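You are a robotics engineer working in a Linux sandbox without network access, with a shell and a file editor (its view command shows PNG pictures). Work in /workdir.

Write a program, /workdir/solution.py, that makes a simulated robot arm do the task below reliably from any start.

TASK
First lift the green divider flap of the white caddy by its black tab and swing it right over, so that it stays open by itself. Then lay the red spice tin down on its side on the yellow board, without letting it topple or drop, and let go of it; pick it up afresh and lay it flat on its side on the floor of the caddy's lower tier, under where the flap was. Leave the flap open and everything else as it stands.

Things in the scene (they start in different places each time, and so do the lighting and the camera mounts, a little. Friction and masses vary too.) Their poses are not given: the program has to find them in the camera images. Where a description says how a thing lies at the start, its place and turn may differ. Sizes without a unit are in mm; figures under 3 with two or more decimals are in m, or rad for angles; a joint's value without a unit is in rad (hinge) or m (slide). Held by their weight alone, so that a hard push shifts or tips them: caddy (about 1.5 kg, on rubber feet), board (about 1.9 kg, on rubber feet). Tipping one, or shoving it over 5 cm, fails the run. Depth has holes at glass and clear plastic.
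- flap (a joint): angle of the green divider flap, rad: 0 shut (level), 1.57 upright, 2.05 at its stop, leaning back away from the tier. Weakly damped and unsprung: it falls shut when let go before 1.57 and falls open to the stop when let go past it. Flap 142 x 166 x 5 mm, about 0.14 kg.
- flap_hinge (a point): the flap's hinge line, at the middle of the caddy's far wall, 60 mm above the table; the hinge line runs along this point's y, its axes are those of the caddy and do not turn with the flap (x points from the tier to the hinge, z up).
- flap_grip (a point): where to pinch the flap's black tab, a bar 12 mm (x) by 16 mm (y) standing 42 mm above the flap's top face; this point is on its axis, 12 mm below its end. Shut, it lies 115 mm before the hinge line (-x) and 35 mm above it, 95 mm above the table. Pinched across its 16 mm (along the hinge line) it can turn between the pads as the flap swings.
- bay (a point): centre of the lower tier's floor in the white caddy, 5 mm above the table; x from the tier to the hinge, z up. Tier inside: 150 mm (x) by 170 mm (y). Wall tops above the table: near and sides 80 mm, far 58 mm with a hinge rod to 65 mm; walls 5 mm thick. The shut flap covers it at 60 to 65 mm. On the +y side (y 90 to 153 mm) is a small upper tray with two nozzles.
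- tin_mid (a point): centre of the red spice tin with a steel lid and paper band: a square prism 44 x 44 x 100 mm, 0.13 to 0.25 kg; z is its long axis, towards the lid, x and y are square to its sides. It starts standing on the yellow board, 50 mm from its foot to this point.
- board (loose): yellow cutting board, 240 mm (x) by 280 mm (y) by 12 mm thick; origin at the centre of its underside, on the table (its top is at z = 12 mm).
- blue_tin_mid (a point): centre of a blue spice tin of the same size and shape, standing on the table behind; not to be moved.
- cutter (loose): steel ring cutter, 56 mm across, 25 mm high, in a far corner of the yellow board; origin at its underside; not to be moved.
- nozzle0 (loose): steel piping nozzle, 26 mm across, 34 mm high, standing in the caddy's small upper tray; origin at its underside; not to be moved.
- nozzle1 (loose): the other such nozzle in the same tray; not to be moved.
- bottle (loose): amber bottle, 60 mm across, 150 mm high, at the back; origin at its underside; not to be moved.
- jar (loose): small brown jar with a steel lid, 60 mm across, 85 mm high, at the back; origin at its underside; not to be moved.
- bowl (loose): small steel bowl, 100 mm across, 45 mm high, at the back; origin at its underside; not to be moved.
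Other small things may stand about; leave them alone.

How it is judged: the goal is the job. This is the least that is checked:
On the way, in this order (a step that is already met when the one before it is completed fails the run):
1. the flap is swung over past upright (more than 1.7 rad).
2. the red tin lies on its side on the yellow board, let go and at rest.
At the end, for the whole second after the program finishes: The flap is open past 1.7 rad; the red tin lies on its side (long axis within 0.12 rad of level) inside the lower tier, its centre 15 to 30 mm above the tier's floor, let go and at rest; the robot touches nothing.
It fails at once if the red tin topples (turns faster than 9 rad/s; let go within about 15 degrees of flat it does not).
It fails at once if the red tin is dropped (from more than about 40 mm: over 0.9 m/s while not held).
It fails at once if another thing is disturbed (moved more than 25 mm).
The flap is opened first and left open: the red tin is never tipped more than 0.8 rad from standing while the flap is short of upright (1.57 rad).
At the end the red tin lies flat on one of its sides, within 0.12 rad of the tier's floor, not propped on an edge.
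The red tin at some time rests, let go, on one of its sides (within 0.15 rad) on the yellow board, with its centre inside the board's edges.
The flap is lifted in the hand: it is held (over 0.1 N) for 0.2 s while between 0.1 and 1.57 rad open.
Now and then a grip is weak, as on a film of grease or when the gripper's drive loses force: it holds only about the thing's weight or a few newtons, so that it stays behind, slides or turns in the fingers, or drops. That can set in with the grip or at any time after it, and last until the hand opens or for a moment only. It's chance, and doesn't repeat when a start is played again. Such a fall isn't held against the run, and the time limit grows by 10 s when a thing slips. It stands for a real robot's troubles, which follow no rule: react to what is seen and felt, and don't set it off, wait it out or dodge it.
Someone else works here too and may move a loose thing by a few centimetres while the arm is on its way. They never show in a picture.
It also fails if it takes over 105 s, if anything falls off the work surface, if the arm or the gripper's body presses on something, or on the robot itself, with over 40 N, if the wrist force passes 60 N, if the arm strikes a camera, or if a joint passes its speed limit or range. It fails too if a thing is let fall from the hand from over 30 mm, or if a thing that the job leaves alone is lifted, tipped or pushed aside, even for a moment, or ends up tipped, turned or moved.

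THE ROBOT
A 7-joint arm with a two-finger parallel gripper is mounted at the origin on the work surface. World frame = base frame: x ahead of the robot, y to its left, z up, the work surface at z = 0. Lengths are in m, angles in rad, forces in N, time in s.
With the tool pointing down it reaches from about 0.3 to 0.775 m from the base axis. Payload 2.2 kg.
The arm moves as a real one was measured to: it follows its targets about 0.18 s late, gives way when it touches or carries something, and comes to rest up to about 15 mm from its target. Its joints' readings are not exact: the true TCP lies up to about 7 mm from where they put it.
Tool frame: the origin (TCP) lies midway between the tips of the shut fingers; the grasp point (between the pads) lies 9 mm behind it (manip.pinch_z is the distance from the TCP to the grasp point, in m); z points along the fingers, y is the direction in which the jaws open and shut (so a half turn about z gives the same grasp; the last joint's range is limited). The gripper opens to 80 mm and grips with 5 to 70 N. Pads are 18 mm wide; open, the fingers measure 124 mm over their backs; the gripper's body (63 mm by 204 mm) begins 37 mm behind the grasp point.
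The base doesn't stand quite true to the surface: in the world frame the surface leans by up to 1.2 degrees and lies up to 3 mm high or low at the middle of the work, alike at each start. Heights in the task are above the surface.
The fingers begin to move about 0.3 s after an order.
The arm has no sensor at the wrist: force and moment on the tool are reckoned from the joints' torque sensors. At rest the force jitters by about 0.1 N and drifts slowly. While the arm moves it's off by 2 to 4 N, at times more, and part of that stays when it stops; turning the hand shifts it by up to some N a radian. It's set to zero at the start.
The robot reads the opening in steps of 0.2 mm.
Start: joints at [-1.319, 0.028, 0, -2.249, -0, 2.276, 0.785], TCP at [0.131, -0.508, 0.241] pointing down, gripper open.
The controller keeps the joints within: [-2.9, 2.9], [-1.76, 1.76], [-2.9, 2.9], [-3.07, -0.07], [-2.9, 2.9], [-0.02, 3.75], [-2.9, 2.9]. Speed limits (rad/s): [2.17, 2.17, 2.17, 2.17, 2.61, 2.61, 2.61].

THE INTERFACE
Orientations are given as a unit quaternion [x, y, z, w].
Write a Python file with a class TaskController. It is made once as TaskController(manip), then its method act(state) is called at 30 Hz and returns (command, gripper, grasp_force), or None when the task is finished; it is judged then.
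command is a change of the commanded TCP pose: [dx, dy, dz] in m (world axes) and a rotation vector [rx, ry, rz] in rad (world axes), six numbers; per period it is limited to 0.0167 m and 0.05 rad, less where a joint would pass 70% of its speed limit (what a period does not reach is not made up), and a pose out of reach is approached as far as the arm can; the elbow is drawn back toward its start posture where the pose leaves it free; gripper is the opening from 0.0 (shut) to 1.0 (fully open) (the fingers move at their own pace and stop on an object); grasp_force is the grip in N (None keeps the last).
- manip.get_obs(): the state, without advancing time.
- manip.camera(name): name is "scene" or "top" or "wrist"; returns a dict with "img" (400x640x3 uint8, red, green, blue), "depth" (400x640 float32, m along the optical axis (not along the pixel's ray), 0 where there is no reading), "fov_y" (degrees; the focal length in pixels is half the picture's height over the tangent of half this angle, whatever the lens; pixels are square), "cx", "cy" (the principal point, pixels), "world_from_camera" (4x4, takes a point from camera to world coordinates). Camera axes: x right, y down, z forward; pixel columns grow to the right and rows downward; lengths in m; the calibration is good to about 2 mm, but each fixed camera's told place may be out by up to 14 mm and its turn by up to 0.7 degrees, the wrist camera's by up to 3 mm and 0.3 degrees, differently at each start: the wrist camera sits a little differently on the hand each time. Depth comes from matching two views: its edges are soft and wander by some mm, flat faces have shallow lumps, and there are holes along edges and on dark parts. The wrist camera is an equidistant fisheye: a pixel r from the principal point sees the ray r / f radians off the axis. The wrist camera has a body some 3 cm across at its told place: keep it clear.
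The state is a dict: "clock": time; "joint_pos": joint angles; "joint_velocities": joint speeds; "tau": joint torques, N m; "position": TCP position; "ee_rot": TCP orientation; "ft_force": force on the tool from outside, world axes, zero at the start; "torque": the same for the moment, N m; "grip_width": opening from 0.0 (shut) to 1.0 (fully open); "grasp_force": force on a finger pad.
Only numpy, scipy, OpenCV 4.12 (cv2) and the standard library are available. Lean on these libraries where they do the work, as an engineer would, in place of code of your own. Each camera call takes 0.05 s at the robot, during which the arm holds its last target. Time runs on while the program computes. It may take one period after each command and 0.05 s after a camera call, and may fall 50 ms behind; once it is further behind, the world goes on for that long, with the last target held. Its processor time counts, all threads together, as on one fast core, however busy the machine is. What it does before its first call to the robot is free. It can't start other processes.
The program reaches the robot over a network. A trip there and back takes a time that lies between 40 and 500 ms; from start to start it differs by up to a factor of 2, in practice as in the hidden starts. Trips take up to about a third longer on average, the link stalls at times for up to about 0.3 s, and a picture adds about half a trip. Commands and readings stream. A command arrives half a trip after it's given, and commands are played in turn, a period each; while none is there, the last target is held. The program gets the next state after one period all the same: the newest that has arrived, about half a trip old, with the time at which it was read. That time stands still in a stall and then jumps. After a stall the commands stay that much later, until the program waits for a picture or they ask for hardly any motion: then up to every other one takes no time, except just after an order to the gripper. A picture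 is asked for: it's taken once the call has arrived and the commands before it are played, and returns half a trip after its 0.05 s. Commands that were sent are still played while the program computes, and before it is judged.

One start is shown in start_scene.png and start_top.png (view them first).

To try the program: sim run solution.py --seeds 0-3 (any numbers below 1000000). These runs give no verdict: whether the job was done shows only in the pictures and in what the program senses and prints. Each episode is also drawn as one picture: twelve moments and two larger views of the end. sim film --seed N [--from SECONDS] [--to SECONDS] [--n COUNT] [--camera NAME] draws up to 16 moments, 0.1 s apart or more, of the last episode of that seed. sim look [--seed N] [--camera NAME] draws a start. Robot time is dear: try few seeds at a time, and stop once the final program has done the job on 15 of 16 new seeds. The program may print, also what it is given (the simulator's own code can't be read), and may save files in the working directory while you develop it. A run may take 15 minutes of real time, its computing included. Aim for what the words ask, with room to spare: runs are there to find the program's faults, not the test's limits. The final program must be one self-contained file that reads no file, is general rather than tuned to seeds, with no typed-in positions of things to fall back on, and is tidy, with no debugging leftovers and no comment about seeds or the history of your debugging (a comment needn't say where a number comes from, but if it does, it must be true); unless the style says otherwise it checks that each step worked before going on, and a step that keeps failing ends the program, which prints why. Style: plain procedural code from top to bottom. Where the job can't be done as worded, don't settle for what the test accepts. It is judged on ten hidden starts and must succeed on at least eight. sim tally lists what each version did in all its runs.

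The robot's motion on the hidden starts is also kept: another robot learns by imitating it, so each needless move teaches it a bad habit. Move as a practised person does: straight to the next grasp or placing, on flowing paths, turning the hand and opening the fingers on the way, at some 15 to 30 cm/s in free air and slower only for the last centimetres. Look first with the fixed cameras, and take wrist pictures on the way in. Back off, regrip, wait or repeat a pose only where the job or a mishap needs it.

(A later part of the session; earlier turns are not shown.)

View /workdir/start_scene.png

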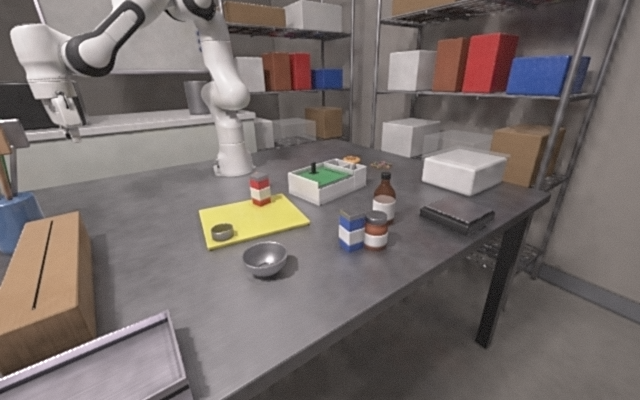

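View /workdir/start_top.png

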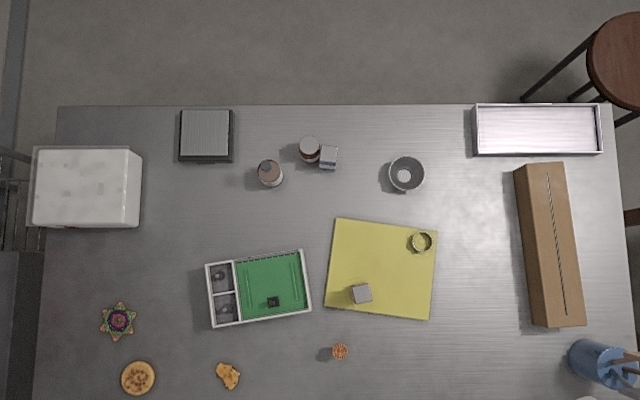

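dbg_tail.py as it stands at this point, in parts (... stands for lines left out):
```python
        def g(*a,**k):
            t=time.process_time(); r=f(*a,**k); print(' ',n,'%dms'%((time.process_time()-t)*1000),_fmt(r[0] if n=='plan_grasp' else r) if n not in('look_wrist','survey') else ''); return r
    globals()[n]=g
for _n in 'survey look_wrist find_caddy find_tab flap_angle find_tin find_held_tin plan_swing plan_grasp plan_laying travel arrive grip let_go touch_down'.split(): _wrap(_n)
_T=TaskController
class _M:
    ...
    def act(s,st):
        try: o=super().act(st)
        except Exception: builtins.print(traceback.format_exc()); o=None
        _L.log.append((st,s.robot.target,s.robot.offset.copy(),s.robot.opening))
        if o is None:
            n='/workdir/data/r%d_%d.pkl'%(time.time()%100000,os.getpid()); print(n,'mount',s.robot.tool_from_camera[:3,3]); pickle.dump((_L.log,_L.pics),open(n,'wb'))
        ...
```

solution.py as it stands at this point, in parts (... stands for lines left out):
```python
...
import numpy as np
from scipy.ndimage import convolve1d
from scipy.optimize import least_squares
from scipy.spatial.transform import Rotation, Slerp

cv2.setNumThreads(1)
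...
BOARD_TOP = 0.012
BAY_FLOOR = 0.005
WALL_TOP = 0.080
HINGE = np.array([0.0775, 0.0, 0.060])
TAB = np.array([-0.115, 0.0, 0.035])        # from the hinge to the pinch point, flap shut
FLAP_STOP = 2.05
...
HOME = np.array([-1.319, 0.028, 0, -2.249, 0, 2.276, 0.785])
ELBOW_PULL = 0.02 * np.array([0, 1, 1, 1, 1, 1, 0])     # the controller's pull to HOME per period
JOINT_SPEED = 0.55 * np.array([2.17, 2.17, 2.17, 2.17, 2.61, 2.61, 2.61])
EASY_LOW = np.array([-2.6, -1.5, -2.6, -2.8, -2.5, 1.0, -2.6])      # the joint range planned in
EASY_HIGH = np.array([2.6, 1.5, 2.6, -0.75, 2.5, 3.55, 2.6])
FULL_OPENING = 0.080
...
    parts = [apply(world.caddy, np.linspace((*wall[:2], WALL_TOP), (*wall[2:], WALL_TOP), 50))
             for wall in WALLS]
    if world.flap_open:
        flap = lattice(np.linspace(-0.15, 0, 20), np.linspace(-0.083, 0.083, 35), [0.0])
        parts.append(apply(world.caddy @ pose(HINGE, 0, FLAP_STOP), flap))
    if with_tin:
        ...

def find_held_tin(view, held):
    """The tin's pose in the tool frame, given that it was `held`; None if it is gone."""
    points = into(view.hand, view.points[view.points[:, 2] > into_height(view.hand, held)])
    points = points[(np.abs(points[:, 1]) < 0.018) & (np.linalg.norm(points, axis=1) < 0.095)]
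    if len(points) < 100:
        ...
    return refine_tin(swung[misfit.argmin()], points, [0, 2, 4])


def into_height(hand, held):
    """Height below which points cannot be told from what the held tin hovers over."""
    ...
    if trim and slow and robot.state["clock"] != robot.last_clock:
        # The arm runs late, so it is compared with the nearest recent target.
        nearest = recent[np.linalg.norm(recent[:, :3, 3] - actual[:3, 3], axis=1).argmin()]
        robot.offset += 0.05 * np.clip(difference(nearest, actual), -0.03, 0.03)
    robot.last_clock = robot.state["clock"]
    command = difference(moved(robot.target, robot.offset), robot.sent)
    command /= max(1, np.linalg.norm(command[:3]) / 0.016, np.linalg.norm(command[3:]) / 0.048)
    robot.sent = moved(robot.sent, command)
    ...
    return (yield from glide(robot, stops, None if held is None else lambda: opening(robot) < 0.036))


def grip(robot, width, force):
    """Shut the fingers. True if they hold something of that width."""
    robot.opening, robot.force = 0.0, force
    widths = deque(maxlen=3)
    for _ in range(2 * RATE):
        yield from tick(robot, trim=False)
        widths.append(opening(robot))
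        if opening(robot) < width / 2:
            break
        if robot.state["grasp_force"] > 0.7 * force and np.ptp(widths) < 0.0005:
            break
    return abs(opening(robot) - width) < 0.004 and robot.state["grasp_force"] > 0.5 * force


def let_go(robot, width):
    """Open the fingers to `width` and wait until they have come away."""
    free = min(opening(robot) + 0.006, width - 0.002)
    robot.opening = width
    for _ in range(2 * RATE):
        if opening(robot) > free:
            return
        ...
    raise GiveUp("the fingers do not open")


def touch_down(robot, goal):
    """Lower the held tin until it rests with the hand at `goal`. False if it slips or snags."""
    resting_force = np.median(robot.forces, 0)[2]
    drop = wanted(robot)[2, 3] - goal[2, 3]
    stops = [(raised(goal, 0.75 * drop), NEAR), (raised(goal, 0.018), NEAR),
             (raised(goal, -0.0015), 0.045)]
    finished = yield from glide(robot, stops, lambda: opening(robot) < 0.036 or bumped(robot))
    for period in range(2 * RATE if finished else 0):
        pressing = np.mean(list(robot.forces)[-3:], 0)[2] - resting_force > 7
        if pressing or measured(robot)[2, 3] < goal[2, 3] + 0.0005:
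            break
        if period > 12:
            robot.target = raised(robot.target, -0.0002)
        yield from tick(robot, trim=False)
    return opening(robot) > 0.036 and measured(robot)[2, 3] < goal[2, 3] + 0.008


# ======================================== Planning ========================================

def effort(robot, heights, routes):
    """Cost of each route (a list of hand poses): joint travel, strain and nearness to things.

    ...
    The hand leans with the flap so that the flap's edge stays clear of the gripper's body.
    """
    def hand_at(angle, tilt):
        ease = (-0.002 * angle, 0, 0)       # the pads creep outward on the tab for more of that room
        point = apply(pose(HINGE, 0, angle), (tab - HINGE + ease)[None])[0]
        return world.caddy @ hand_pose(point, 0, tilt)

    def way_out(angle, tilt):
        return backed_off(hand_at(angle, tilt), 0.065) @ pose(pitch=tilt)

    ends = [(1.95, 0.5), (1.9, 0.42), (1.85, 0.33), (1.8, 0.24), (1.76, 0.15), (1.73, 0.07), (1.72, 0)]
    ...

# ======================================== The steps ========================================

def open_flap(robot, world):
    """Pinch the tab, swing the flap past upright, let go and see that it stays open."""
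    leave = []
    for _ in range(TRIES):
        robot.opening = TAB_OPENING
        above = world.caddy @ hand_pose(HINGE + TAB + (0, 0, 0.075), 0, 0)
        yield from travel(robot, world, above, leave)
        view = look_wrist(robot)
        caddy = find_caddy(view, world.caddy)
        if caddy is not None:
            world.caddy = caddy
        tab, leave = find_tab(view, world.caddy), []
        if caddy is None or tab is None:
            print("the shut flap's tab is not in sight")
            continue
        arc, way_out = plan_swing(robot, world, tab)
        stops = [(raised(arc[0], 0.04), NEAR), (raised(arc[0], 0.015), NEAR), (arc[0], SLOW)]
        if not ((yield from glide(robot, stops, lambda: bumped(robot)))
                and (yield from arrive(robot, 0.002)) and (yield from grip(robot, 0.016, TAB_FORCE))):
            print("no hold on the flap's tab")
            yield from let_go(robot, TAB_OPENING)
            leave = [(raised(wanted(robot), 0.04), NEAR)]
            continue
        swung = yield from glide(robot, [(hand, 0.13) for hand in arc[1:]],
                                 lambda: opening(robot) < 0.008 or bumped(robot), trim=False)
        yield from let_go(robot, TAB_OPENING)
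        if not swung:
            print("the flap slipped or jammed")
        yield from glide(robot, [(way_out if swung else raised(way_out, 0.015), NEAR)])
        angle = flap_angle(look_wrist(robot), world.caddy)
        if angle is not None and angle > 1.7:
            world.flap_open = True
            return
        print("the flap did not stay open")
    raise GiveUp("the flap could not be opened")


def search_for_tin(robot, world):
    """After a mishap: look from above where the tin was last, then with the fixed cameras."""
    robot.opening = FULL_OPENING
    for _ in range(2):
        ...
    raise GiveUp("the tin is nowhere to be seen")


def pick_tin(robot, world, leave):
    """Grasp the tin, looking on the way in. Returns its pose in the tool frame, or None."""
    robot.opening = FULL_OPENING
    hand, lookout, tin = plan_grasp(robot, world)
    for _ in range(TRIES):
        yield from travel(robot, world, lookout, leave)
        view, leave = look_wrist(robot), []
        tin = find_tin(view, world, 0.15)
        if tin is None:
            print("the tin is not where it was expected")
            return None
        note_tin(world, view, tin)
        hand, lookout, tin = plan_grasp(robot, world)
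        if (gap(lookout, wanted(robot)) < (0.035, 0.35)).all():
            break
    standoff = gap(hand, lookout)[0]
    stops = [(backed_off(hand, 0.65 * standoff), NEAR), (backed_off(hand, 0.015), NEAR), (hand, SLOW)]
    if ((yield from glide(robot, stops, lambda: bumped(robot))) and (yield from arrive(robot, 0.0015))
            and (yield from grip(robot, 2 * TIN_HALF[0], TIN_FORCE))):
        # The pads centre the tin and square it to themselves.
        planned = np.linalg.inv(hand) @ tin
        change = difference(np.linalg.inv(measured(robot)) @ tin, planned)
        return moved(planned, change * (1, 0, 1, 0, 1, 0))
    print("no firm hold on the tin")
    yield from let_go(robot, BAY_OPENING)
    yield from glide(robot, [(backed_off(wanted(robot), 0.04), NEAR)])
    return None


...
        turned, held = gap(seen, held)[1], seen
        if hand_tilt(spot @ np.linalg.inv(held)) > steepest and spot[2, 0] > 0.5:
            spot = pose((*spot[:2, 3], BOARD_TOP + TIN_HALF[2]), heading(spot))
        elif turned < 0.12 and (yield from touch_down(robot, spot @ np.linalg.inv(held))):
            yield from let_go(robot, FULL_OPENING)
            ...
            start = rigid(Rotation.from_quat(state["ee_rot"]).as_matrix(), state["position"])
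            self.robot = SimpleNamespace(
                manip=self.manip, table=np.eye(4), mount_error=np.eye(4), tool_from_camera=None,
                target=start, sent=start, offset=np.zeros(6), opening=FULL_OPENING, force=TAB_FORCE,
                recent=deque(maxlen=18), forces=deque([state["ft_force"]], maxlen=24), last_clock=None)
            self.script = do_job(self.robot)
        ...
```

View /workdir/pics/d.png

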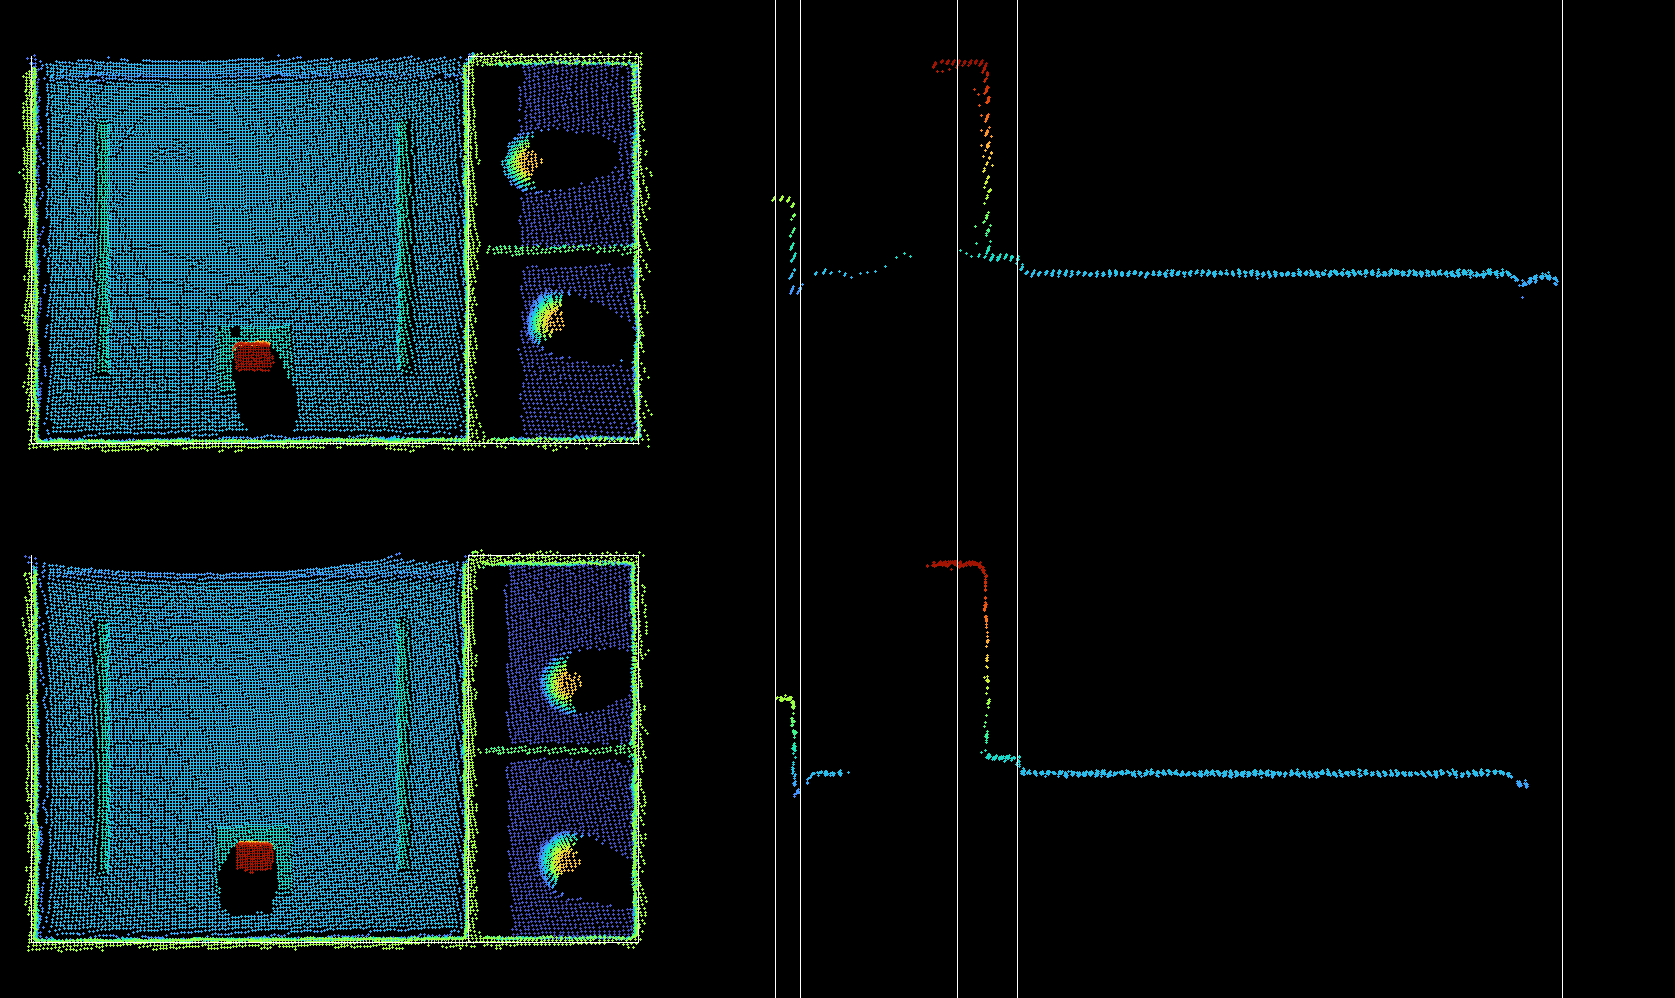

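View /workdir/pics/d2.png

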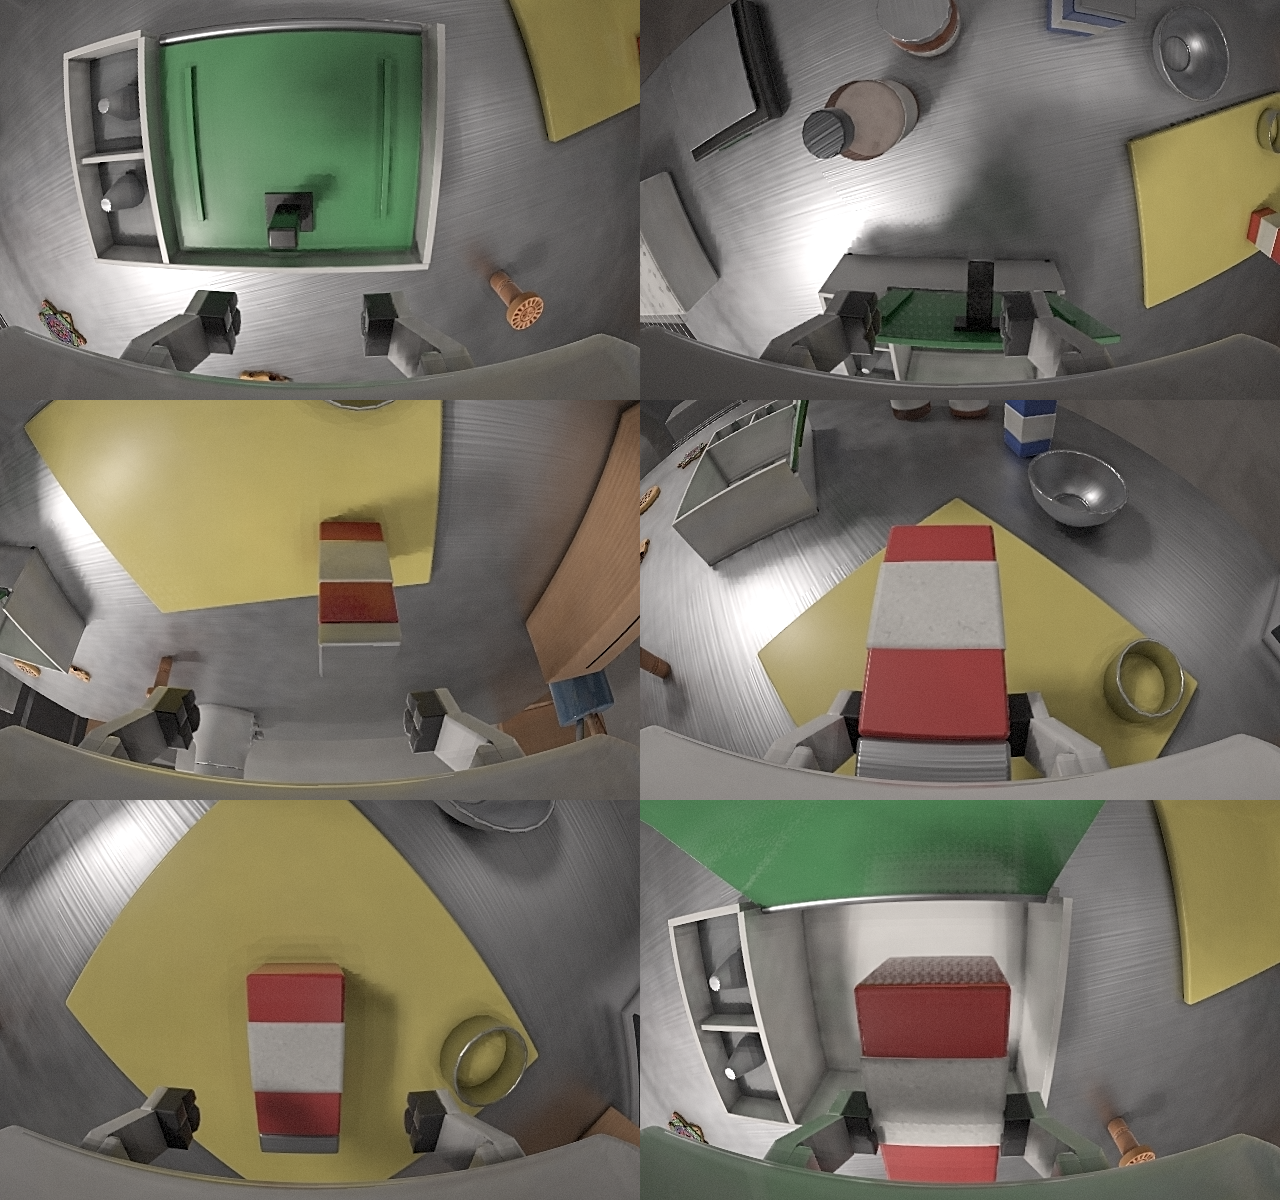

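```bash
cd /workdir; cat > ed.py <<'E'
s=open('solution.py').read()
def rep(a,b):
    global s
    assert s.count(a)==1,(s.count(a),a); s=s.replace(a,b)
def repdef(name,new):
    global s
    i=s.index('\ndef %s('%name)+1; j=s.index('\n\n\n',i)
    s=s[:i]+new.strip('\n')+s[j:] if new else s[:i]+s[j+3:]
def save(): open('solution.py','w').write(s); open('dbg.py','w').write(s+open('dbg_tail.py').read())
E
python3 - <<'E'
from ed import *
rep("HINGE = np.array([0.0775, 0.0, 0.060])","HINGE = np.array([0.072, 0.0, 0.060])")
rep("EASY_LOW =","SLACK = np.array([0, 0.007, 0, 0.009, 0.015, 0.011, 0.018])    # a joint's lag from its friction\nEASY_LOW =")
rep("""        ease = (-0.002 * angle, 0, 0)       # the pads creep outward on the tab for more of that room
        point = apply(pose(HINGE, 0, angle), (tab - HINGE + ease)[None])[0]
""","""        point = apply(pose(tab - TAB, 0, angle), TAB[None] + (0, 0, 0.002))[0]
""")
rep("pose(pitch=tilt)","pose(pitch=tilt / 2)")
rep("np.linspace(-0.15, 0, 20)","np.linspace(-0.146, 0, 20)")
repdef('into_height','')
rep("view.points[view.points[:, 2] > into_height(view.hand, held)])","view.points[(view.points[:, 2] > view.hand[2, 3] - 0.05) & ~view.green])")
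rep("moved(robot.target, robot.offset), robot.sent)","moved(robot.target, robot.lead + robot.offset), robot.sent)")
rep("robot.offset += 0.05 *","robot.offset += 0.04 *")
rep("offset=np.zeros(6), opening=FULL_OPENING, force=TAB_FORCE,","offset=np.zeros(6), lead=np.zeros(6), slack=np.zeros(7),\n                opening=FULL_OPENING, force=TAB_FORCE,")
repdef('glide','''
def friction_leads(robot, joints):
    """How far each pose of a joint path must be overshot to take up the joints' slack."""
    slack = [robot.slack]
    for step in np.diff(joints, axis=0):
        slack.append(np.clip(slack[-1] + 2 * step, -SLACK, SLACK))
    robot.slack = slack[-1]
    pairs = zip(link_frames(joints + slack)[:, 7], link_frames(joints)[:, 7])
    return np.array([robot.lead] + [difference(*pair) for pair in pairs][1:])


def glide(robot, stops, alarm=None, trim=True):
    """Flow through (pose, speed) stops, rounding the corners. False if `alarm` cuts it short."""
    path, times = [wanted(robot)], []
    for goal, speed in stops:
        distance, angle = gap(goal, path[-1])
        duration = max(distance / speed, angle / TURN_SPEED, 1e-3)
        steps = int(np.ceil(duration * RATE / 3))
        path += list(between(path[-1], goal, steps))
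        times += [duration / steps] * steps
    path = robot.table @ np.array(path)
    joints = predict_joints(robot.state["joint_pos"], path[None, [0, 0, *range(len(path))]], 3)[0, 2:]
    times = np.maximum(times, (np.abs(np.diff(joints, axis=0)) / JOINT_SPEED).max(1))
    clock = np.r_[0, np.cumsum(times)]
    quats = Rotation.from_matrix(path[:, :3, :3]).as_quat()
    quats[1:] *= np.cumprod(np.sign((quats[1:] * quats[:-1]).sum(1)))[:, None]
    columns = np.c_[path[:, :3, 3], quats, friction_leads(robot, joints)].T
    periods = np.arange(-4, clock[-1] * RATE + 6) / RATE
    samples = convolve1d([np.interp(periods, clock, column) for column in columns],
                         np.hanning(13) / np.hanning(13).sum(), mode="nearest")
    for sample in samples.T:
        if alarm and alarm():
            halt(robot)
            return False
        robot.target = rigid(Rotation.from_quat(sample[3:7]).as_matrix(), sample[:3])
        robot.lead = sample[7:]
        yield from tick(robot, trim)
    return True
''')
rep("import Rotation, Slerp","import Rotation")
repdef('arrive','''
def close_in(robot, hand, standoff):
    """Slide the open fingers along their axis onto `hand`. False on a bump or if they stay far off."""
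    stops = [(backed_off(hand, standoff), NEAR), (backed_off(hand, 0.012), NEAR), (hand, SLOW)]
    if not (yield from glide(robot, stops, lambda: bumped(robot))):
        return False
    for _ in range(2 * RATE):
        if bumped(robot):
            halt(robot)
            return False
        if (gap(robot.target, measured_in_world(robot)) < (0.005, 0.04)).all():
            return True
        yield from tick(robot)
    return False
''')
repdef('grip','''
def grip(robot, width, force):
    """Shut the fingers, again if they squeeze too weakly. True if they hold something of that width."""
    for _ in range(2):
        robot.opening, robot.force = 0.0, force
        before, touching = opening(robot), 0
        for _ in range(2 * RATE):
            yield from tick(robot, trim=opening(robot) > width + 0.015)
            touching += opening(robot) < min(width + 0.004, before - 0.002)
            if touching > 12 or (touching > 1 and robot.state["grasp_force"] > 0.8 * force):
                break
        if abs(opening(robot) - width) > 0.004:
            return False
        if robot.state["grasp_force"] > 0.8 * force:
            return True
        print("the grip is weak")
        yield from let_go(robot, width + 0.012)
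    return False
''')
repdef('touch_down','''
def touch_down(robot, goal):
    """Lower the held tin until it rests with the hand at `goal`. False if it slips or snags."""
    def trouble():
        return opening(robot) < 0.036 or bumped(robot)

    drop = wanted(robot)[2, 3] - goal[2, 3]
    stops = [(raised(goal, 0.75 * drop), NEAR), (raised(goal, 0.015), NEAR), (raised(goal, -0.002), 0.05)]
    if not (yield from glide(robot, stops, trouble)):
        return False
    for period in range(2 * RATE):
        if trouble() or measured(robot)[2, 3] < goal[2, 3] + 0.0025:
            break
        if period > 12:
            robot.target = raised(robot.target, -0.0003)
        yield from tick(robot, trim=False)
    resting = opening(robot) > 0.036 and measured(robot)[2, 3] < goal[2, 3] + 0.006
    robot.target = robot.table @ goal if resting else measured_in_world(robot)
    return resting
''')
repdef('open_flap','''
def open_flap(robot, world):
    """Pinch the tab, swing the flap past upright, let go and see that it stays open."""
    leave = []
    for _ in range(TRIES):
        robot.opening = TAB_OPENING
        above = world.caddy @ hand_pose(HINGE + TAB + (0, 0, 0.075), 0, 0)
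        yield from travel(robot, world, above, leave)
        view = look_wrist(robot)
        caddy = find_caddy(view, world.caddy)
        if caddy is not None:
            world.caddy = caddy
        world.flap_open = (flap_angle(view, world.caddy) or 0) > 1.7
        if world.flap_open:
            return
        tab, leave = find_tab(view, world.caddy), []
        if caddy is None or tab is None:
            print("the shut flap's tab is not in sight")
            continue
        arc, way_out = plan_swing(robot, world, tab)
        if not ((yield from close_in(robot, arc[0], 0.04)) and (yield from grip(robot, 0.016, TAB_FORCE))):
            print("no hold on the flap's tab")
            yield from let_go(robot, TAB_OPENING)
            leave = [(raised(wanted(robot), 0.04), NEAR)]
            continue
        swung = yield from glide(robot, [(hand, 0.13) for hand in arc[1:]],
                                 lambda: opening(robot) < 0.008 or bumped(robot), trim=False)
        yield from let_go(robot, TAB_OPENING)
        if not swung:
            print("the flap slipped or jammed")
            way_out = raised(wanted(robot), max(0.03, 0.23 - wanted(robot)[2, 3]))
        yield from glide(robot, [(way_out, NEAR)])
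        angle = flap_angle(look_wrist(robot), world.caddy)
        world.flap_open = angle is None or angle > 1.7      # if unseen, keep clear of it all the same
        if world.flap_open and angle is not None:
            return
        print("the flap is not seen to be open")
    raise GiveUp("the flap could not be opened")
''')
repdef('pick_tin','''
def pick_tin(robot, world, leave):
    """Grasp the tin, looking on the way in. Returns its pose in the tool frame, None if it is gone."""
    hand, lookout, tin = plan_grasp(robot, world)
    for _ in range(TRIES + 1):
        robot.opening = FULL_OPENING
        yield from travel(robot, world, lookout, leave)
        view, leave = look_wrist(robot), []
        tin = find_tin(view, world, 0.15)
        if tin is None:
            print("the tin is not where it was expected")
            return None
        note_tin(world, view, tin)
        hand, lookout, tin = plan_grasp(robot, world)
        if (gap(lookout, wanted(robot)) > (0.05, 0.5)).any():
            continue
        if ((yield from close_in(robot, hand, 0.65 * gap(hand, lookout)[0]))
                and (yield from grip(robot, 2 * TIN_HALF[0], TIN_FORCE))):
            # The pads centre the tin and square it to themselves.
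            planned = np.linalg.inv(hand) @ tin
            change = difference(np.linalg.inv(measured(robot)) @ tin, planned)
            return moved(planned, change * (1, 0, 1, 0, 1, 0))
        print("no firm hold on the tin")
        yield from let_go(robot, BAY_OPENING)
        leave = [(backed_off(wanted(robot), 0.04), NEAR)]
    raise GiveUp("the tin could not be grasped")
''')
import ed
t=open('dbg_tail.py').read().replace('travel arrive','travel close_in').replace('s.robot.offset.copy()','s.robot.offset+s.robot.lead'); open('dbg_tail.py','w').write(t)
save()
E
sim run dbg.py --seeds 2-5 | grep -v look_wrist | cut -c1-190
```

```text
seed 2: ran (29.85 s, 0.41 s of it while the program computed)
  peaks (forces smoothed over 0.04 s; joint_speed as a share of its limit): {'wrist_N': 6.41, 'joint_speed': 0.54}
  printed:
    0.19   survey 81ms 
    3.80 travel True dt 3.27 err [-31.7 -37.8  10.6] [-0.2 -0.8 -2.9] off [ 0.  0. -0.] F [-0.5  1.6  1.7] w 46.1 0.0 q [-0.2  0.2  0.5 -2.3 -0.2  2.4  1.5]
    4.08   find_caddy 15ms p[583.2 175.    0. ] z[0. 0. 1.] y[0.24 0.97 0.  ]
    4.08   flap_angle 3ms 0.06579774963794989
    4.08   find_tab 3ms [-0.0425  0.0011  0.095 ]
    4.08   plan_swing 11ms p[712.2 144.4 155. ] z[-0.231  0.057 -0.971] y[-0.24 -0.97  0.  ] | p[727.2 140.7 218.2] z[-0.116  0.029 -0.993] y[-0.24 -0.97  0.  ]
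    5.10 close_in True dt 1.02 err [-2.1 -0.5  1.5] [ 0.3  1.  -0.1] off [1.6 0.1 0.2] F [ 0.4  0.1 -1.5] w 46.1 0.0 q [ 0.   0.4  0.3 -2.1 -0.2  2.5  1.5]
    5.90 grip True dt 0.80 err [ 0.9  0.4 -6.6] [-0.6 -0.3  0.2] off [2.3 0.4 3.9] F [-0.5  1.4  1.4] w 16.0 10.6 q [ 0.1  0.4  0.2 -2.1 -0.2  2.6  1.5]
    8.50 let_go None dt 0.57 err [-4.6 -2.2  0.8] [-0.8 -0.  -0.4] off [2.3 0.4 3.9] F [ 0.9 -0.5 -1.2] w 23.5 0.0 q [ 0.1  0.9  0.1 -1.1 -0.   1.7  1.2]
    9.55   flap_angle 0ms 2.0678272681405403
    9.55   plan_grasp 16ms p[ 431.9 -153.9   81.8] z[-0.688  0.163 -0.707] y[-0.23 -0.97  0.  ]
    11.36 travel True dt 1.81 err [38.2 42.   8.8] [-2.1 -4.8  0.1] off [2.7 0.4 0.6] F [-0.6  2.3 -1.1] w 80.0 0.0 q [-0.2  0.6 -0.  -1.6  0.   1.5  0.8]
    11.69   find_tin 10ms p[ 420.8 -168.6   62.1] z[0. 0. 1.] y[-0.99  0.14  0.  ]
    11.69   plan_grasp 18ms p[ 418.6 -168.3   81.8] z[-0.7    0.097 -0.707] y[-0.14 -0.99  0.  ]
    13.95 close_in True dt 2.26 err [1.1 1.8 4.5] [-0.4 -0.1 -0.1] off [-7.6 -0.7  3. ] F [ 2.1  1.2 -2.4] w 80.0 0.0 q [-0.2  0.6 -0.1 -1.9 -0.1  1.7  0.7]
    14.82 grip True dt 0.88 err [-0.9  0.5  2.7] [-0.1 -0.2 -0. ] off [-7.4 -1.7 -0. ] F [ 2.3  1.4 -1.7] w 43.4 55.1 q [-0.2  0.6 -0.1 -1.9 -0.1  1.7  0.7]
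    14.82   plan_laying 27ms p[487.5 -72.5  34. ] z[-0.239 -0.971  0.   ] y[-0.97  0.24  0.  ]
    17.22 travel True dt 2.39 err [-17.6  -8.3   0.9] [-6.4 11.1 -7.7] off [-7.  -1.8 -0.3] F [-3.1  0.8 -0.9] w 43.4 55.0 q [-0.6  0.3  0.2 -2.4  0.8  2.3 -1.3]
    17.61   find_held_tin 3ms p[17.8  0.  14.1] z[-0.706 -0.    -0.708] y[ 0. -1.  0.]
    18.69 touch_down True dt 1.08 err [-9.  -2.9  1.9] [-0.2  1.2  0.4] off [-0.3 -1.1  0.3] F [-1.9 -0.9  0.3] w 43.4 55.0 q [-0.7  0.5  0.3 -2.3  0.9  2.3 -1.7]
    19.27 let_go None dt 0.58 err [-2.3 -2.1  1.1] [-0.   0.4  0.3] off [-0.3 -1.1  0.3] F [-4.   1.9  0.3] w 51.2 0.0 q [-0.7  0.5  0.3 -2.2  0.9  2.3 -1.7]
    19.27   plan_grasp 4ms p[487.5 -72.5  44. ] z[ 0.  0. -1.] y[ 0.97 -0.24  0.  ]
    20.71 travel True dt 1.43 err [  6.7 -11.6  -8.9] [16.1 -4.   1.1] off [ 0.4 -0.6  0.1] F [-2.6  1.3 -0.5] w 80.0 0.0 q [-0.4  0.3  0.2 -2.4  0.4  2.6 -1.1]
    21.14   find_tin 15ms p[489.6 -72.9  34.9] z[0.224 0.975 0.   ] y[-0.97  0.22  0.  ]
    21.14   plan_grasp 11ms p[489.6 -72.9  44.9] z[ 0. -0. -1.] y[ 0.97 -0.22  0.  ]
    22.18 close_in True dt 1.03 err [-0.2  1.5  3.2] [ 0.8 -0.5  0.2] off [-3.8 -1.1 -0.2] F [-3.1  3.4  0.6] w 80.0 0.0 q [-0.2  0.4  0.  -2.4 -0.   2.8 -0.7]
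    23.04 grip True dt 0.87 err [-0.8  0.   0.7] [ 0.1 -0.4  0.7] off [-3.2 -1.8 -0.5] F [-2.5  1.2  1.1] w 43.4 55.2 q [-0.2  0.4  0.  -2.4 -0.   2.8 -0.7]
    25.04 travel True dt 2.00 err [-18.5 -25.7  13.1] [0.1 0.4 9.1] off [-2.7 -1.8 -0.7] F [-1.1  1.7 -2.3] w 43.4 55.0 q [ 0.3  0.3 -0.  -2.1 -0.   2.4  1.1]
    25.41   find_held_tin 3ms p[-0.4 -0.  11.1] z[1.    0.    0.001] y[-0.  1. -0.]
    25.41   find_caddy 8ms p[579.9 173.6   0. ] z[0. 0. 1.] y[0.25 0.97 0.  ]
    26.63 touch_down True dt 1.22 err [-5.2 -2.7  1.7] [-0.7  0.5 -0.9] off [-0.  -0.1 -1. ] F [-1.5 -1.3 -1.7] w 43.4 55.0 q [ 0.3  0.6 -0.  -2.   0.   2.6  1.3]
    27.21 let_go None dt 0.58 err [-1.8 -1.8  0.7] [-0.5 -0.  -0.9] off [-0.  -0.1 -1. ] F [-0.8  0.   0.7] w 50.9 0.0 q [ 0.3  0.6 -0.  -2.   0.   2.6  1.3]
    28.36   find_tin 12ms p[573.6 158.5  28.2] z[-0.972  0.234  0.   ] y[-0.23 -0.97  0.  ]
    28.36 done: the flap is open and the tin lies in the lower tier
    28.36 /workdir/data/r20771_5380.pkl mount [ 0.0715  0.0089 -0.0914]
seed 3: ran (31.01 s, 0.21 s of it while the program computed)
  peaks (forces smoothed over 0.04 s; joint_speed as a share of its limit): {'wrist_N': 6.17, 'joint_speed': 0.62}
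  printed:
    0.21   survey 114ms 
    2.73 travel True dt 2.13 err [-42.3 -20.1  12.6] [-0.8 -0.3 -7.6] off [ 0.  0. -0.] F [-2.5 -0.8 -2.3] w 46.1 0.0 q [-0.8  0.2  0.3 -2.2 -0.1  2.4  0.5]
    3.05   find_caddy 9ms p[ 574.7 -218.7    0. ] z[0. 0. 1.] y[-0.05  1.    0.  ]
    3.05   flap_angle 4ms 0.07028122479436683
    3.05   find_tab 0ms [-0.0425  0.0009  0.095 ]
    3.05   plan_swing 7ms p[ 707.  -210.5  155. ] z[-0.237 -0.013 -0.971] y[ 0.05 -1.    0.  ] | p[ 722.4 -209.7  218.2] z[-0.12  -0.007 -0.993] y[ 0.05 -1.    0.  ]
    4.08 close_in True dt 1.03 err [-2.2  1.7  3.6] [ 0.6 -0.2 -0. ] off [ 2.2 -2.2 -0.2] F [-5.1 -0.3 -0.1] w 46.1 0.0 q [-0.6  0.4  0.2 -2.1 -0.2  2.5  0.5]
    4.92 grip True dt 0.83 err [2.3 0.5 1.4] [-0.7  0.   0.5] off [ 1.9 -1.8 -1.1] F [-7.6 -4.1 -0. ] w 15.8 10.0 q [-0.5  0.4  0.1 -2.1 -0.2  2.5  0.5]
    7.58 let_go None dt 0.60 err [-2.  -1.9  1.1] [ 0.   0.4 -0.3] off [ 1.9 -1.8 -1.1] F [-1.6 -2.7 -1.5] w 23.5 0.0 q [-0.3  1.   0.  -0.9 -0.1  1.6  0.5]
    8.72   flap_angle 0ms 2.074067504464839
    8.72   plan_grasp 12ms p[513.8 279.9  81.8] z[-0.569  0.419 -0.707] y[-0.59 -0.81  0.  ]
    10.87 travel True dt 2.15 err [ 18.3 -44.6   4.9] [-1.1 -3.4  4.9] off [ 0.1 -1.2 -2.2] F [ 0.5 -3.1 -0.6] w 80.0 0.0 q [ 0.1  0.8  0.2 -1.4  0.4  1.6  1.4]
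    11.26   find_tin 8ms p[515.9 282.8  62.5] z[0. 0. 1.] y[-0.79  0.61  0.  ]
    11.26   plan_grasp 15ms p[514.1 284.2  82.3] z[-0.56   0.432 -0.707] y[-0.61 -0.79  0.  ]
    12.88 close_in True dt 1.62 err [-2.1  0.5 -4.3] [-0.6  0.5 -0.1] off [-5.6 -1.9  7.9] F [-2.3  0.3 -2. ] w 80.0 0.0 q [ 0.1  0.8  0.3 -1.7  0.5  1.9  1.5]
    13.78 grip True dt 0.90 err [-1.2 -0.1  0. ] [-0.1 -0.  -0.1] off [-3.8 -2.2  9.4] F [-1.5  0.4 -2.8] w 43.4 55.0 q [ 0.1  0.7  0.3 -1.7  0.5  1.9  1.5]
    13.78   plan_laying 42ms p[607.5 242.5  34. ] z[-0.998 -0.055  0.   ] y[-0.05  1.    0.  ]
    16.07 travel True dt 2.30 err [-14.2  -3.2  -0.7] [ 3.9  9.  -3.3] off [-3.3 -2.1  9.4] F [-2.9 -0.6 -7.5] w 43.4 55.0 q [ 1.   0.6 -0.7 -2.3 -0.3  3.4  1.7]
    16.40   find_held_tin 8ms p[15.  0. 13.] z[-0.704 -0.    -0.71 ] y[ 0. -1.  0.]
    18.68 touch_down True dt 2.28 err [-3.1 -0.8  2.3] [ 0.2 -0.1  0.1] off [2.  1.  9.3] F [-1.1  0.1 -5. ] w 43.4 55.0 q [ 1.1  0.9 -0.7 -2.2 -0.   3.6  1.6]
    19.30 let_go None dt 0.62 err [-0.9  1.1  3. ] [ 0.5 -0.6  0.2] off [2.  1.  9.3] F [-2.3 -1.  -1.3] w 51.9 0.0 q [ 1.1  0.9 -0.7 -2.2 -0.   3.7  1.6]
    19.30   plan_grasp 6ms p[607.5 242.5  44. ] z[ 0. -0. -1.] y[ 0.05 -1.    0.  ]
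    20.79 travel True dt 1.49 err [-13.7  -8.9   4.5] [-0.8 -9.3 -1.1] off [1.1 0.1 7.7] F [-1.5 -1.3 -5.1] w 80.0 0.0 q [ 0.5  0.5 -0.1 -2.  -0.   2.6  1.2]
    21.12   find_tin 12ms p[609.7 236.6  35.3] z[1.    0.015 0.   ] y[-0.01  1.    0.  ]
    21.12   plan_grasp 8ms p[609.7 236.6  45.3] z[ 0. -0. -1.] y[ 0.01 -1.    0.  ]
    23.07 close_in True dt 1.96 err [ 2.2 -0.4  4.3] [-0.1 -0.6  0.2] off [ 0.9  2.6 -1.4] F [ 0.5 -0.4 -1.4] w 80.0 0.0 q [ 0.4  0.7 -0.  -1.8  0.   2.5  1.1]
    23.98 grip True dt 0.91 err [ 0.5  0.3 -0. ] [ 0.1 -0.2 -0.1] off [-0.2  2.7 -2.9] F [-2.   0.1 -1. ] w 43.4 54.6 q [ 0.4  0.7 -0.  -1.8  0.   2.5  1.1]
    26.25 travel True dt 2.27 err [-0.4 43.4 12.1] [-0.1  1.3 -1.7] off [-0.5  2.6 -2.9] F [-2.3 -0.9 -4.7] w 43.4 54.6 q [-0.2  0.4 -0.1 -2.   0.   2.3  0.4]
    26.55   find_held_tin 7ms p[-2.4  0.  10.7] z[1.    0.    0.004] y[-0.  1. -0.]
    26.55   find_caddy 12ms p[ 575.3 -220.3    0. ] z[0. 0. 1.] y[-0.06  1.    0.  ]
    27.82 touch_down True dt 1.27 err [-3.   4.1  0.9] [-0.1  1.1 -0.7] off [ 2.5 -0.6 -2.5] F [-5.3 -2.5  1.3] w 43.4 54.6 q [-0.3  0.6 -0.1 -1.9  0.   2.5  0.3]
    28.42 let_go None dt 0.60 err [0.8 2.2 0.8] [ 0.2  0.3 -0.9] off [ 2.5 -0.6 -2.5] F [-2.7 -1.3 -2. ] w 50.9 0.0 q [-0.3  0.6 -0.1 -1.9  0.   2.5  0.3]
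    29.63   find_tin 7ms p[ 573.9 -232.5   28.4] z[0.998 0.07  0.   ] y[-0.07  1.    0.  ]
    29.63 done: the flap is open and the tin lies in the lower tier
    29.63 /workdir/data/r20767_5381.pkl mount [ 0.0692  0.0092 -0.0904]
seed 4: ran (29.62 s, 0.05 s of it while the program computed)
  peaks (forces smoothed over 0.04 s; joint_speed as a share of its limit): {'wrist_N': 7.74, 'joint_speed': 0.55}
  printed:
    0.20   survey 110ms 
    3.63 travel True dt 3.10 err [-18.4 -42.5  11.8] [-1.7 -1.5 -2.5] off [ 0.  0. -0.] F [ 7.3  1.2 -0.6] w 46.1 0.0 q [-0.4 -0.1  0.7 -2.6  0.1  2.5  1.4]
    3.92   find_caddy 8ms p[473.7 179.    0. ] z[0. 0. 1.] y[0.24 0.97 0.  ]
    3.92   flap_angle 0ms 0.06688667113769303
    3.92   find_tab 3ms [-0.0424  0.0008  0.095 ]
    3.92   plan_swing 7ms p[614.9 144.9 145.4] z[-0.465  0.115 -0.878] y[-0.24 -0.97  0.  ] | p[645.1 137.4 202.5] z[-0.24   0.06  -0.969] y[-0.24 -0.97  0.  ]
    5.14 close_in True dt 1.23 err [-1.3 -2.1  4.3] [ 0.4 -0.  -0. ] off [ 0.4  2.3 -3.1] F [ 4.4  0.7 -1.7] w 46.1 0.0 q [-0.1  0.2  0.5 -2.5 -0.2  2.7  1.6]
    6.15 grip True dt 1.01 err [ 1.7  0.9 -1.9] [-0.6 -0.1 -0.1] off [-0.2  2.2 -2.9] F [-0.3 -0.2  6.5] w 15.8 10.0 q [ 0.1  0.2  0.3 -2.5 -0.2  2.7  1.6]
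    9.02 let_go None dt 0.73 err [-4.5 -2.3 -1.8] [-0.8  0.6 -0.7] off [-0.2  2.2 -2.9] F [ 6.7 -1.1 -0.6] w 22.1 0.0 q [ 0.1  0.7  0.1 -1.4  0.1  1.6  1.2]
    10.23   flap_angle 0ms 2.0990919787477806
    10.23   plan_grasp 16ms p[ 407.  -151.6   81.8] z[-0.662  0.247 -0.707] y[-0.35 -0.94  0.  ]
    11.90 travel True dt 1.67 err [22.3 38.2 12.3] [-1.9 -2.8  0.5] off [-0.7  1.5 -2.1] F [ 7.3 -0.6  0.4] w 80.0 0.0 q [-0.2  0.5 -0.1 -1.7  0.   1.5  0.8]
    12.18   find_tin 15ms p[ 415.7 -165.    62.1] z[0. 0. 1.] y[-0.95  0.31  0.  ]
    12.18   plan_grasp 19ms p[ 413.6 -164.3   81.9] z[-0.672  0.22  -0.707] y[-0.31 -0.95  0.  ]
    13.65 close_in True dt 1.47 err [ 4.2 -0.3 -2.5] [-0.5  0.5  0.1] off [-5.2  1.7  2.1] F [ 7.2  0.9 -1.1] w 80.0 0.0 q [-0.3  0.6 -0.1 -1.9 -0.   1.7  0.8]
    14.56 grip True dt 0.91 err [0.2 0.3 0.4] [-0.1 -0.   0.1] off [-7.3  1.6  2.2] F [ 8.1  0.5 -1. ] w 43.4 55.0 q [-0.3  0.6 -0.1 -1.9 -0.   1.7  0.8]
    14.56   plan_laying 43ms p[ 382.5 -192.5   34. ] z[-0.241 -0.971  0.   ] y[-0.97  0.24  0.  ]
    17.04 travel True dt 2.48 err [-6.9 10.6  3.3] [-5.4 11.6 -8.7] off [-7.3  1.5  2.1] F [ 8.6  3.3 -2.5] w 43.4 55.0 q [-0.8  0.2  0.1 -2.4  0.6  2.2 -1.5]
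    17.42   find_held_tin 8ms p[14.7 -0.  12.9] z[-0.707  0.    -0.707] y[-0. -1. -0.]
    18.53 touch_down True dt 1.12 err [-7.9  1.   2.4] [-0.1  0.6  0.6] off [-1.  -0.4  2.3] F [ 9.1  1.5 -2.5] w 43.4 55.0 q [-0.9  0.5  0.1 -2.3  0.7  2.2 -1.9]
    19.12 let_go None dt 0.58 err [-2.  -0.8  1.9] [ 0.1 -0.3  0.4] off [-1.  -0.4  2.3] F [ 7.1  1.3 -0.5] w 50.2 0.0 q [-0.9  0.5  0.2 -2.3  0.7  2.2 -1.9]
    19.12   plan_grasp 2ms p[ 382.5 -192.5   44. ] z[ 0.  0. -1.] y[ 0.97 -0.24  0.  ]
    20.54 travel True dt 1.42 err [ 8.2 -6.7 -5. ] [ 8.  -1.8  1.1] off [-0.7 -0.6  1.6] F [9.3 2.2 0.5] w 80.0 0.0 q [-0.7  0.1  0.2 -2.6  0.2  2.6 -1.2]
    20.83   find_tin 15ms p[ 385.3 -193.    35. ] z[0.23  0.973 0.   ] y[-0.97  0.23  0.  ]
    20.83   plan_grasp 7ms p[ 385.3 -193.    45. ] z[ 0. -0. -1.] y[ 0.97 -0.23  0.  ]
    21.86 close_in True dt 1.02 err [-2.2  1.   4.1] [ 0.5 -0.6  0. ] off [-2.8 -0.2  1.7] F [8.2 4.8 0.6] w 80.0 0.0 q [-0.6  0.2  0.1 -2.6 -0.1  2.9 -1. ]
    22.76 grip True dt 0.90 err [-0.4  0.7  3.7] [-0.1 -0.5 -0. ] off [-1.5 -1.4 -0.5] F [8.7 5.3 0.5] w 43.2 55.0 q [-0.5  0.2  0.  -2.6 -0.1  2.9 -0.9]
    24.96 travel True dt 2.20 err [-14.6 -38.7  13. ] [ 0.2  0.5 10. ] off [-1.2 -1.7 -0.6] F [ 4.1 -0.8 -2.4] w 43.2 55.0 q [ 0.   0.1  0.2 -2.5 -0.   2.5  1.2]
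    25.27   find_held_tin 3ms p[-0.2  0.  14.3] z[ 1.     0.    -0.002] y[-0.  1.  0.]
    25.27   find_caddy 7ms p[473.6 178.    0. ] z[0. 0. 1.] y[0.24 0.97 0.  ]
    26.50 touch_down True dt 1.23 err [-4.4 -1.8  1.6] [ 0.4  0.9 -0.1] off [ 0.9 -0.3 -0.6] F [ 3.2 -0.5 -2.4] w 43.2 55.0 q [ 0.2  0.4  0.1 -2.4 -0.1  2.8  1.4]
    27.06 let_go None dt 0.56 err [-0.7 -0.5  0.6] [0.1 0.2 0. ] off [ 0.9 -0.3 -0.6] F [3.8 0.8 1.8] w 49.5 0.0 q [ 0.2  0.4  0.1 -2.4 -0.1  2.8  1.4]
    28.25   find_tin 8ms p[468.5 165.3  28.2] z[-0.98   0.198  0.   ] y[-0.2  -0.98  0.  ]
    28.25 done: the flap is open and the tin lies in the lower tier
    28.25 /workdir/data/r20766_5384.pkl mount [ 0.069   0.0091 -0.0921]
seed 5: ran (27.41 s, 0.13 s of it while the program computed)
  peaks (forces smoothed over 0.04 s; joint_speed as a share of its limit): {'wrist_N': 7.84, 'joint_speed': 0.57}
  printed:
    0.17   survey 123ms 
    2.19 travel True dt 1.74 err [-17.5 -21.4  10.3] [-0.5  0.2 -6.5] off [ 0.  0. -0.] F [-1.9 -2.3 -0.5] w 46.1 0.0 q [-0.9 -0.1  0.3 -2.6  0.   2.5  0.4]
    2.45   find_caddy 11ms p[ 431.6 -246.9    0. ] z[0. 0. 1.] y[0.12 0.99 0.  ]
    2.45   flap_angle 0ms 0.070994831187128
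    2.45   find_tab 4ms [-0.0423  0.001   0.095 ]
    2.45   plan_swing 7ms p[ 576.  -263.8  145.4] z[-0.476  0.059 -0.878] y[-0.12 -0.99  0.  ] | p[ 607.  -267.6  202.5] z[-0.246  0.031 -0.969] y[-0.12 -0.99  0.  ]
    3.49 close_in True dt 1.04 err [-2.2  1.5  2.6] [ 0.4 -0.2 -0. ] off [ 0.8 -1.2 -0.6] F [-0.4 -4.3 -2.4] w 46.1 0.0 q [-0.8  0.2  0.2 -2.5 -0.1  2.7  0.4]
    4.28 grip True dt 0.79 err [2.2 0.8 2. ] [ 0.  -0.2  0.2] off [ 0.4 -1.4 -1.5] F [-4.  -4.4  2.7] w 15.8 10.0 q [-0.7  0.2  0.2 -2.5 -0.1  2.7  0.4]
    7.06 let_go None dt 0.61 err [-3.1 -3.1  1. ] [-0.7  0.3 -0. ] off [ 0.4 -1.4 -1.5] F [ 1.4 -4.1  0.6] w 24.2 0.0 q [-0.4  0.8  0.  -1.3 -0.2  1.6  0.6]
    8.10   flap_angle 0ms 2.0893753873035763
    8.10   plan_grasp 19ms p[529.4 174.4  81.8] z[-0.672  0.22  -0.707] y[-0.31 -0.95  0.  ]
    10.01 travel True dt 1.91 err [ -6.4 -33.7  10.7] [-0.4 -2.7  1.3] off [-0.4 -0.3 -1.7] F [ 4.9 -5.7  1. ] w 80.0 0.0 q [ 0.   0.8  0.2 -1.3  0.2  1.4  1.2]
    10.23   find_tin 11ms p[532.3 167.1  62.5] z[0. 0. 1.] y[-0.96  0.29  0.  ]
    10.23   plan_grasp 11ms p[530.2 167.7  82.3] z[-0.676  0.205 -0.707] y[-0.29 -0.96  0.  ]
    11.51 close_in True dt 1.28 err [ 4.2  1.4 -0.6] [-0.   0.2  0.1] off [-7.1 -2.7  4. ] F [ 4.2 -4.7  0.1] w 80.0 0.0 q [ 0.   0.8  0.2 -1.5  0.2  1.6  1.2]
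    12.38 grip True dt 0.87 err [-1.2  1.2  1.9] [-0.1 -0.   0.1] off [-7.8 -3.8  2. ] F [ 3.5 -4.6 -0. ] w 43.4 55.0 q [ 0.   0.8  0.2 -1.5  0.2  1.6  1.2]
    12.38   plan_laying 45ms p[547.5 152.5  34. ] z[-0.123 -0.992  0.   ] y[-0.99  0.12  0.  ]
    14.97 travel True dt 2.60 err [-9.8 -1.6 -0.9] [-3.6  6.9 -5.7] off [-7.3 -4.3  2. ] F [ -0.6 -10.5  -4.2] w 43.4 55.0 q [-0.5  0.4  0.6 -2.2  0.9  2.6 -1.2]
    15.21   find_held_tin 7ms p[17.3  0.  13.4] z[-0.706  0.    -0.708] y[ 0. -1. -0.]
    16.44 touch_down True dt 1.23 err [-8.  -6.1  2.7] [ 0.2  0.6 -0.3] off [ 0.  -0.1  2. ] F [  2.5 -11.4  -5.3] w 43.4 55.0 q [-0.5  0.7  0.6 -2.2  0.9  2.6 -1.5]
    17.07 let_go None dt 0.63 err [-1.6 -2.8  1.8] [ 0.3  0.1 -0.3] off [ 0.  -0.1  2. ] F [ -1.5 -11.5  -3. ] w 49.5 0.0 q [-0.5  0.7  0.6 -2.2  0.9  2.6 -1.5]
    17.07   plan_grasp 8ms p[547.5 152.5  44. ] z[-0.  0. -1.] y[ 0.99 -0.12  0.  ]
    18.52 travel True dt 1.44 err [ 2.3 -5.2 -3.8] [13.8 -1.9  1.8] off [0.2 0.5 1.6] F [ 2.3 -9.3  0.8] w 80.0 0.0 q [ 0.   0.4  0.2 -2.2  0.3  2.6 -0.7]
    18.86   find_tin 8ms p[548.4 150.   35.1] z[0.127 0.992 0.   ] y[-0.99  0.13  0.  ]
    18.86   plan_grasp 4ms p[548.4 150.   45.1] z[ 0. -0. -1.] y[ 0.99 -0.13  0.  ]
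    19.82 close_in True dt 0.96 err [-1.4  0.6  3.9] [ 1.  -0.2 -0. ] off [ 0.9 -0.4  1.8] F [ 2.2 -7.8  0.1] w 80.0 0.0 q [ 0.2  0.5  0.  -2.2 -0.   2.7 -0.4]
    20.68 grip True dt 0.87 err [1.2 0.8 3.9] [ 0.5 -0.6  0.3] off [ 0.6 -1.1 -0.4] F [ 1.3 -7.5  0.9] w 43.2 55.0 q [ 0.3  0.5  0.  -2.1 -0.   2.7 -0.4]
    22.82 travel True dt 2.13 err [ 7.  25.4 11. ] [-1.2  0.9  6.7] off [-0.  -1.5 -0.5] F [-2.6 -4.  -3. ] w 43.2 55.0 q [-0.1  0.1 -0.4 -2.4 -0.   2.5  0.3]
    23.05   find_held_tin 3ms p[-1.9  0.  14.2] z[1.   0.   0.01] y[-0.  1. -0.]
    23.05   find_caddy 3ms p[ 431.4 -247.6    0. ] z[0. 0. 1.] y[0.12 0.99 0.  ]
    24.32 touch_down True dt 1.27 err [-2.3  1.6  1.9] [-1.3  0.8 -0.4] off [ 1.4 -2.3 -0.7] F [-2.  -3.1 -1.2] w 43.2 55.0 q [-0.3  0.4 -0.2 -2.4  0.1  2.8  0.3]
    24.85 let_go None dt 0.53 err [ 1.  -0.3  1.4] [-0.8  0.2 -0.4] off [ 1.4 -2.3 -0.7] F [-0.9 -3.9 -1. ] w 50.2 0.0 q [-0.4  0.4 -0.2 -2.4  0.1  2.8  0.3]
    25.98   find_tin 7ms p[ 427.2 -261.7   28.3] z[-0.986  0.167  0.   ] y[-0.17 -0.99  0.  ]
    25.98 done: the flap is open and the tin lies in the lower tier
    25.98 /workdir/data/r20763_5383.pkl mount [ 0.0676  0.0085 -0.0918]
seed 2 drawn, picture: /workdir/pics/film_13_2.png
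seed 3 drawn, picture: /workdir/pics/film_13_3.png
seed 4 drawn, picture: /workdir/pics/film_13_4.png
seed 5 drawn, picture: /workdir/pics/film_13_5.png
4 run
```

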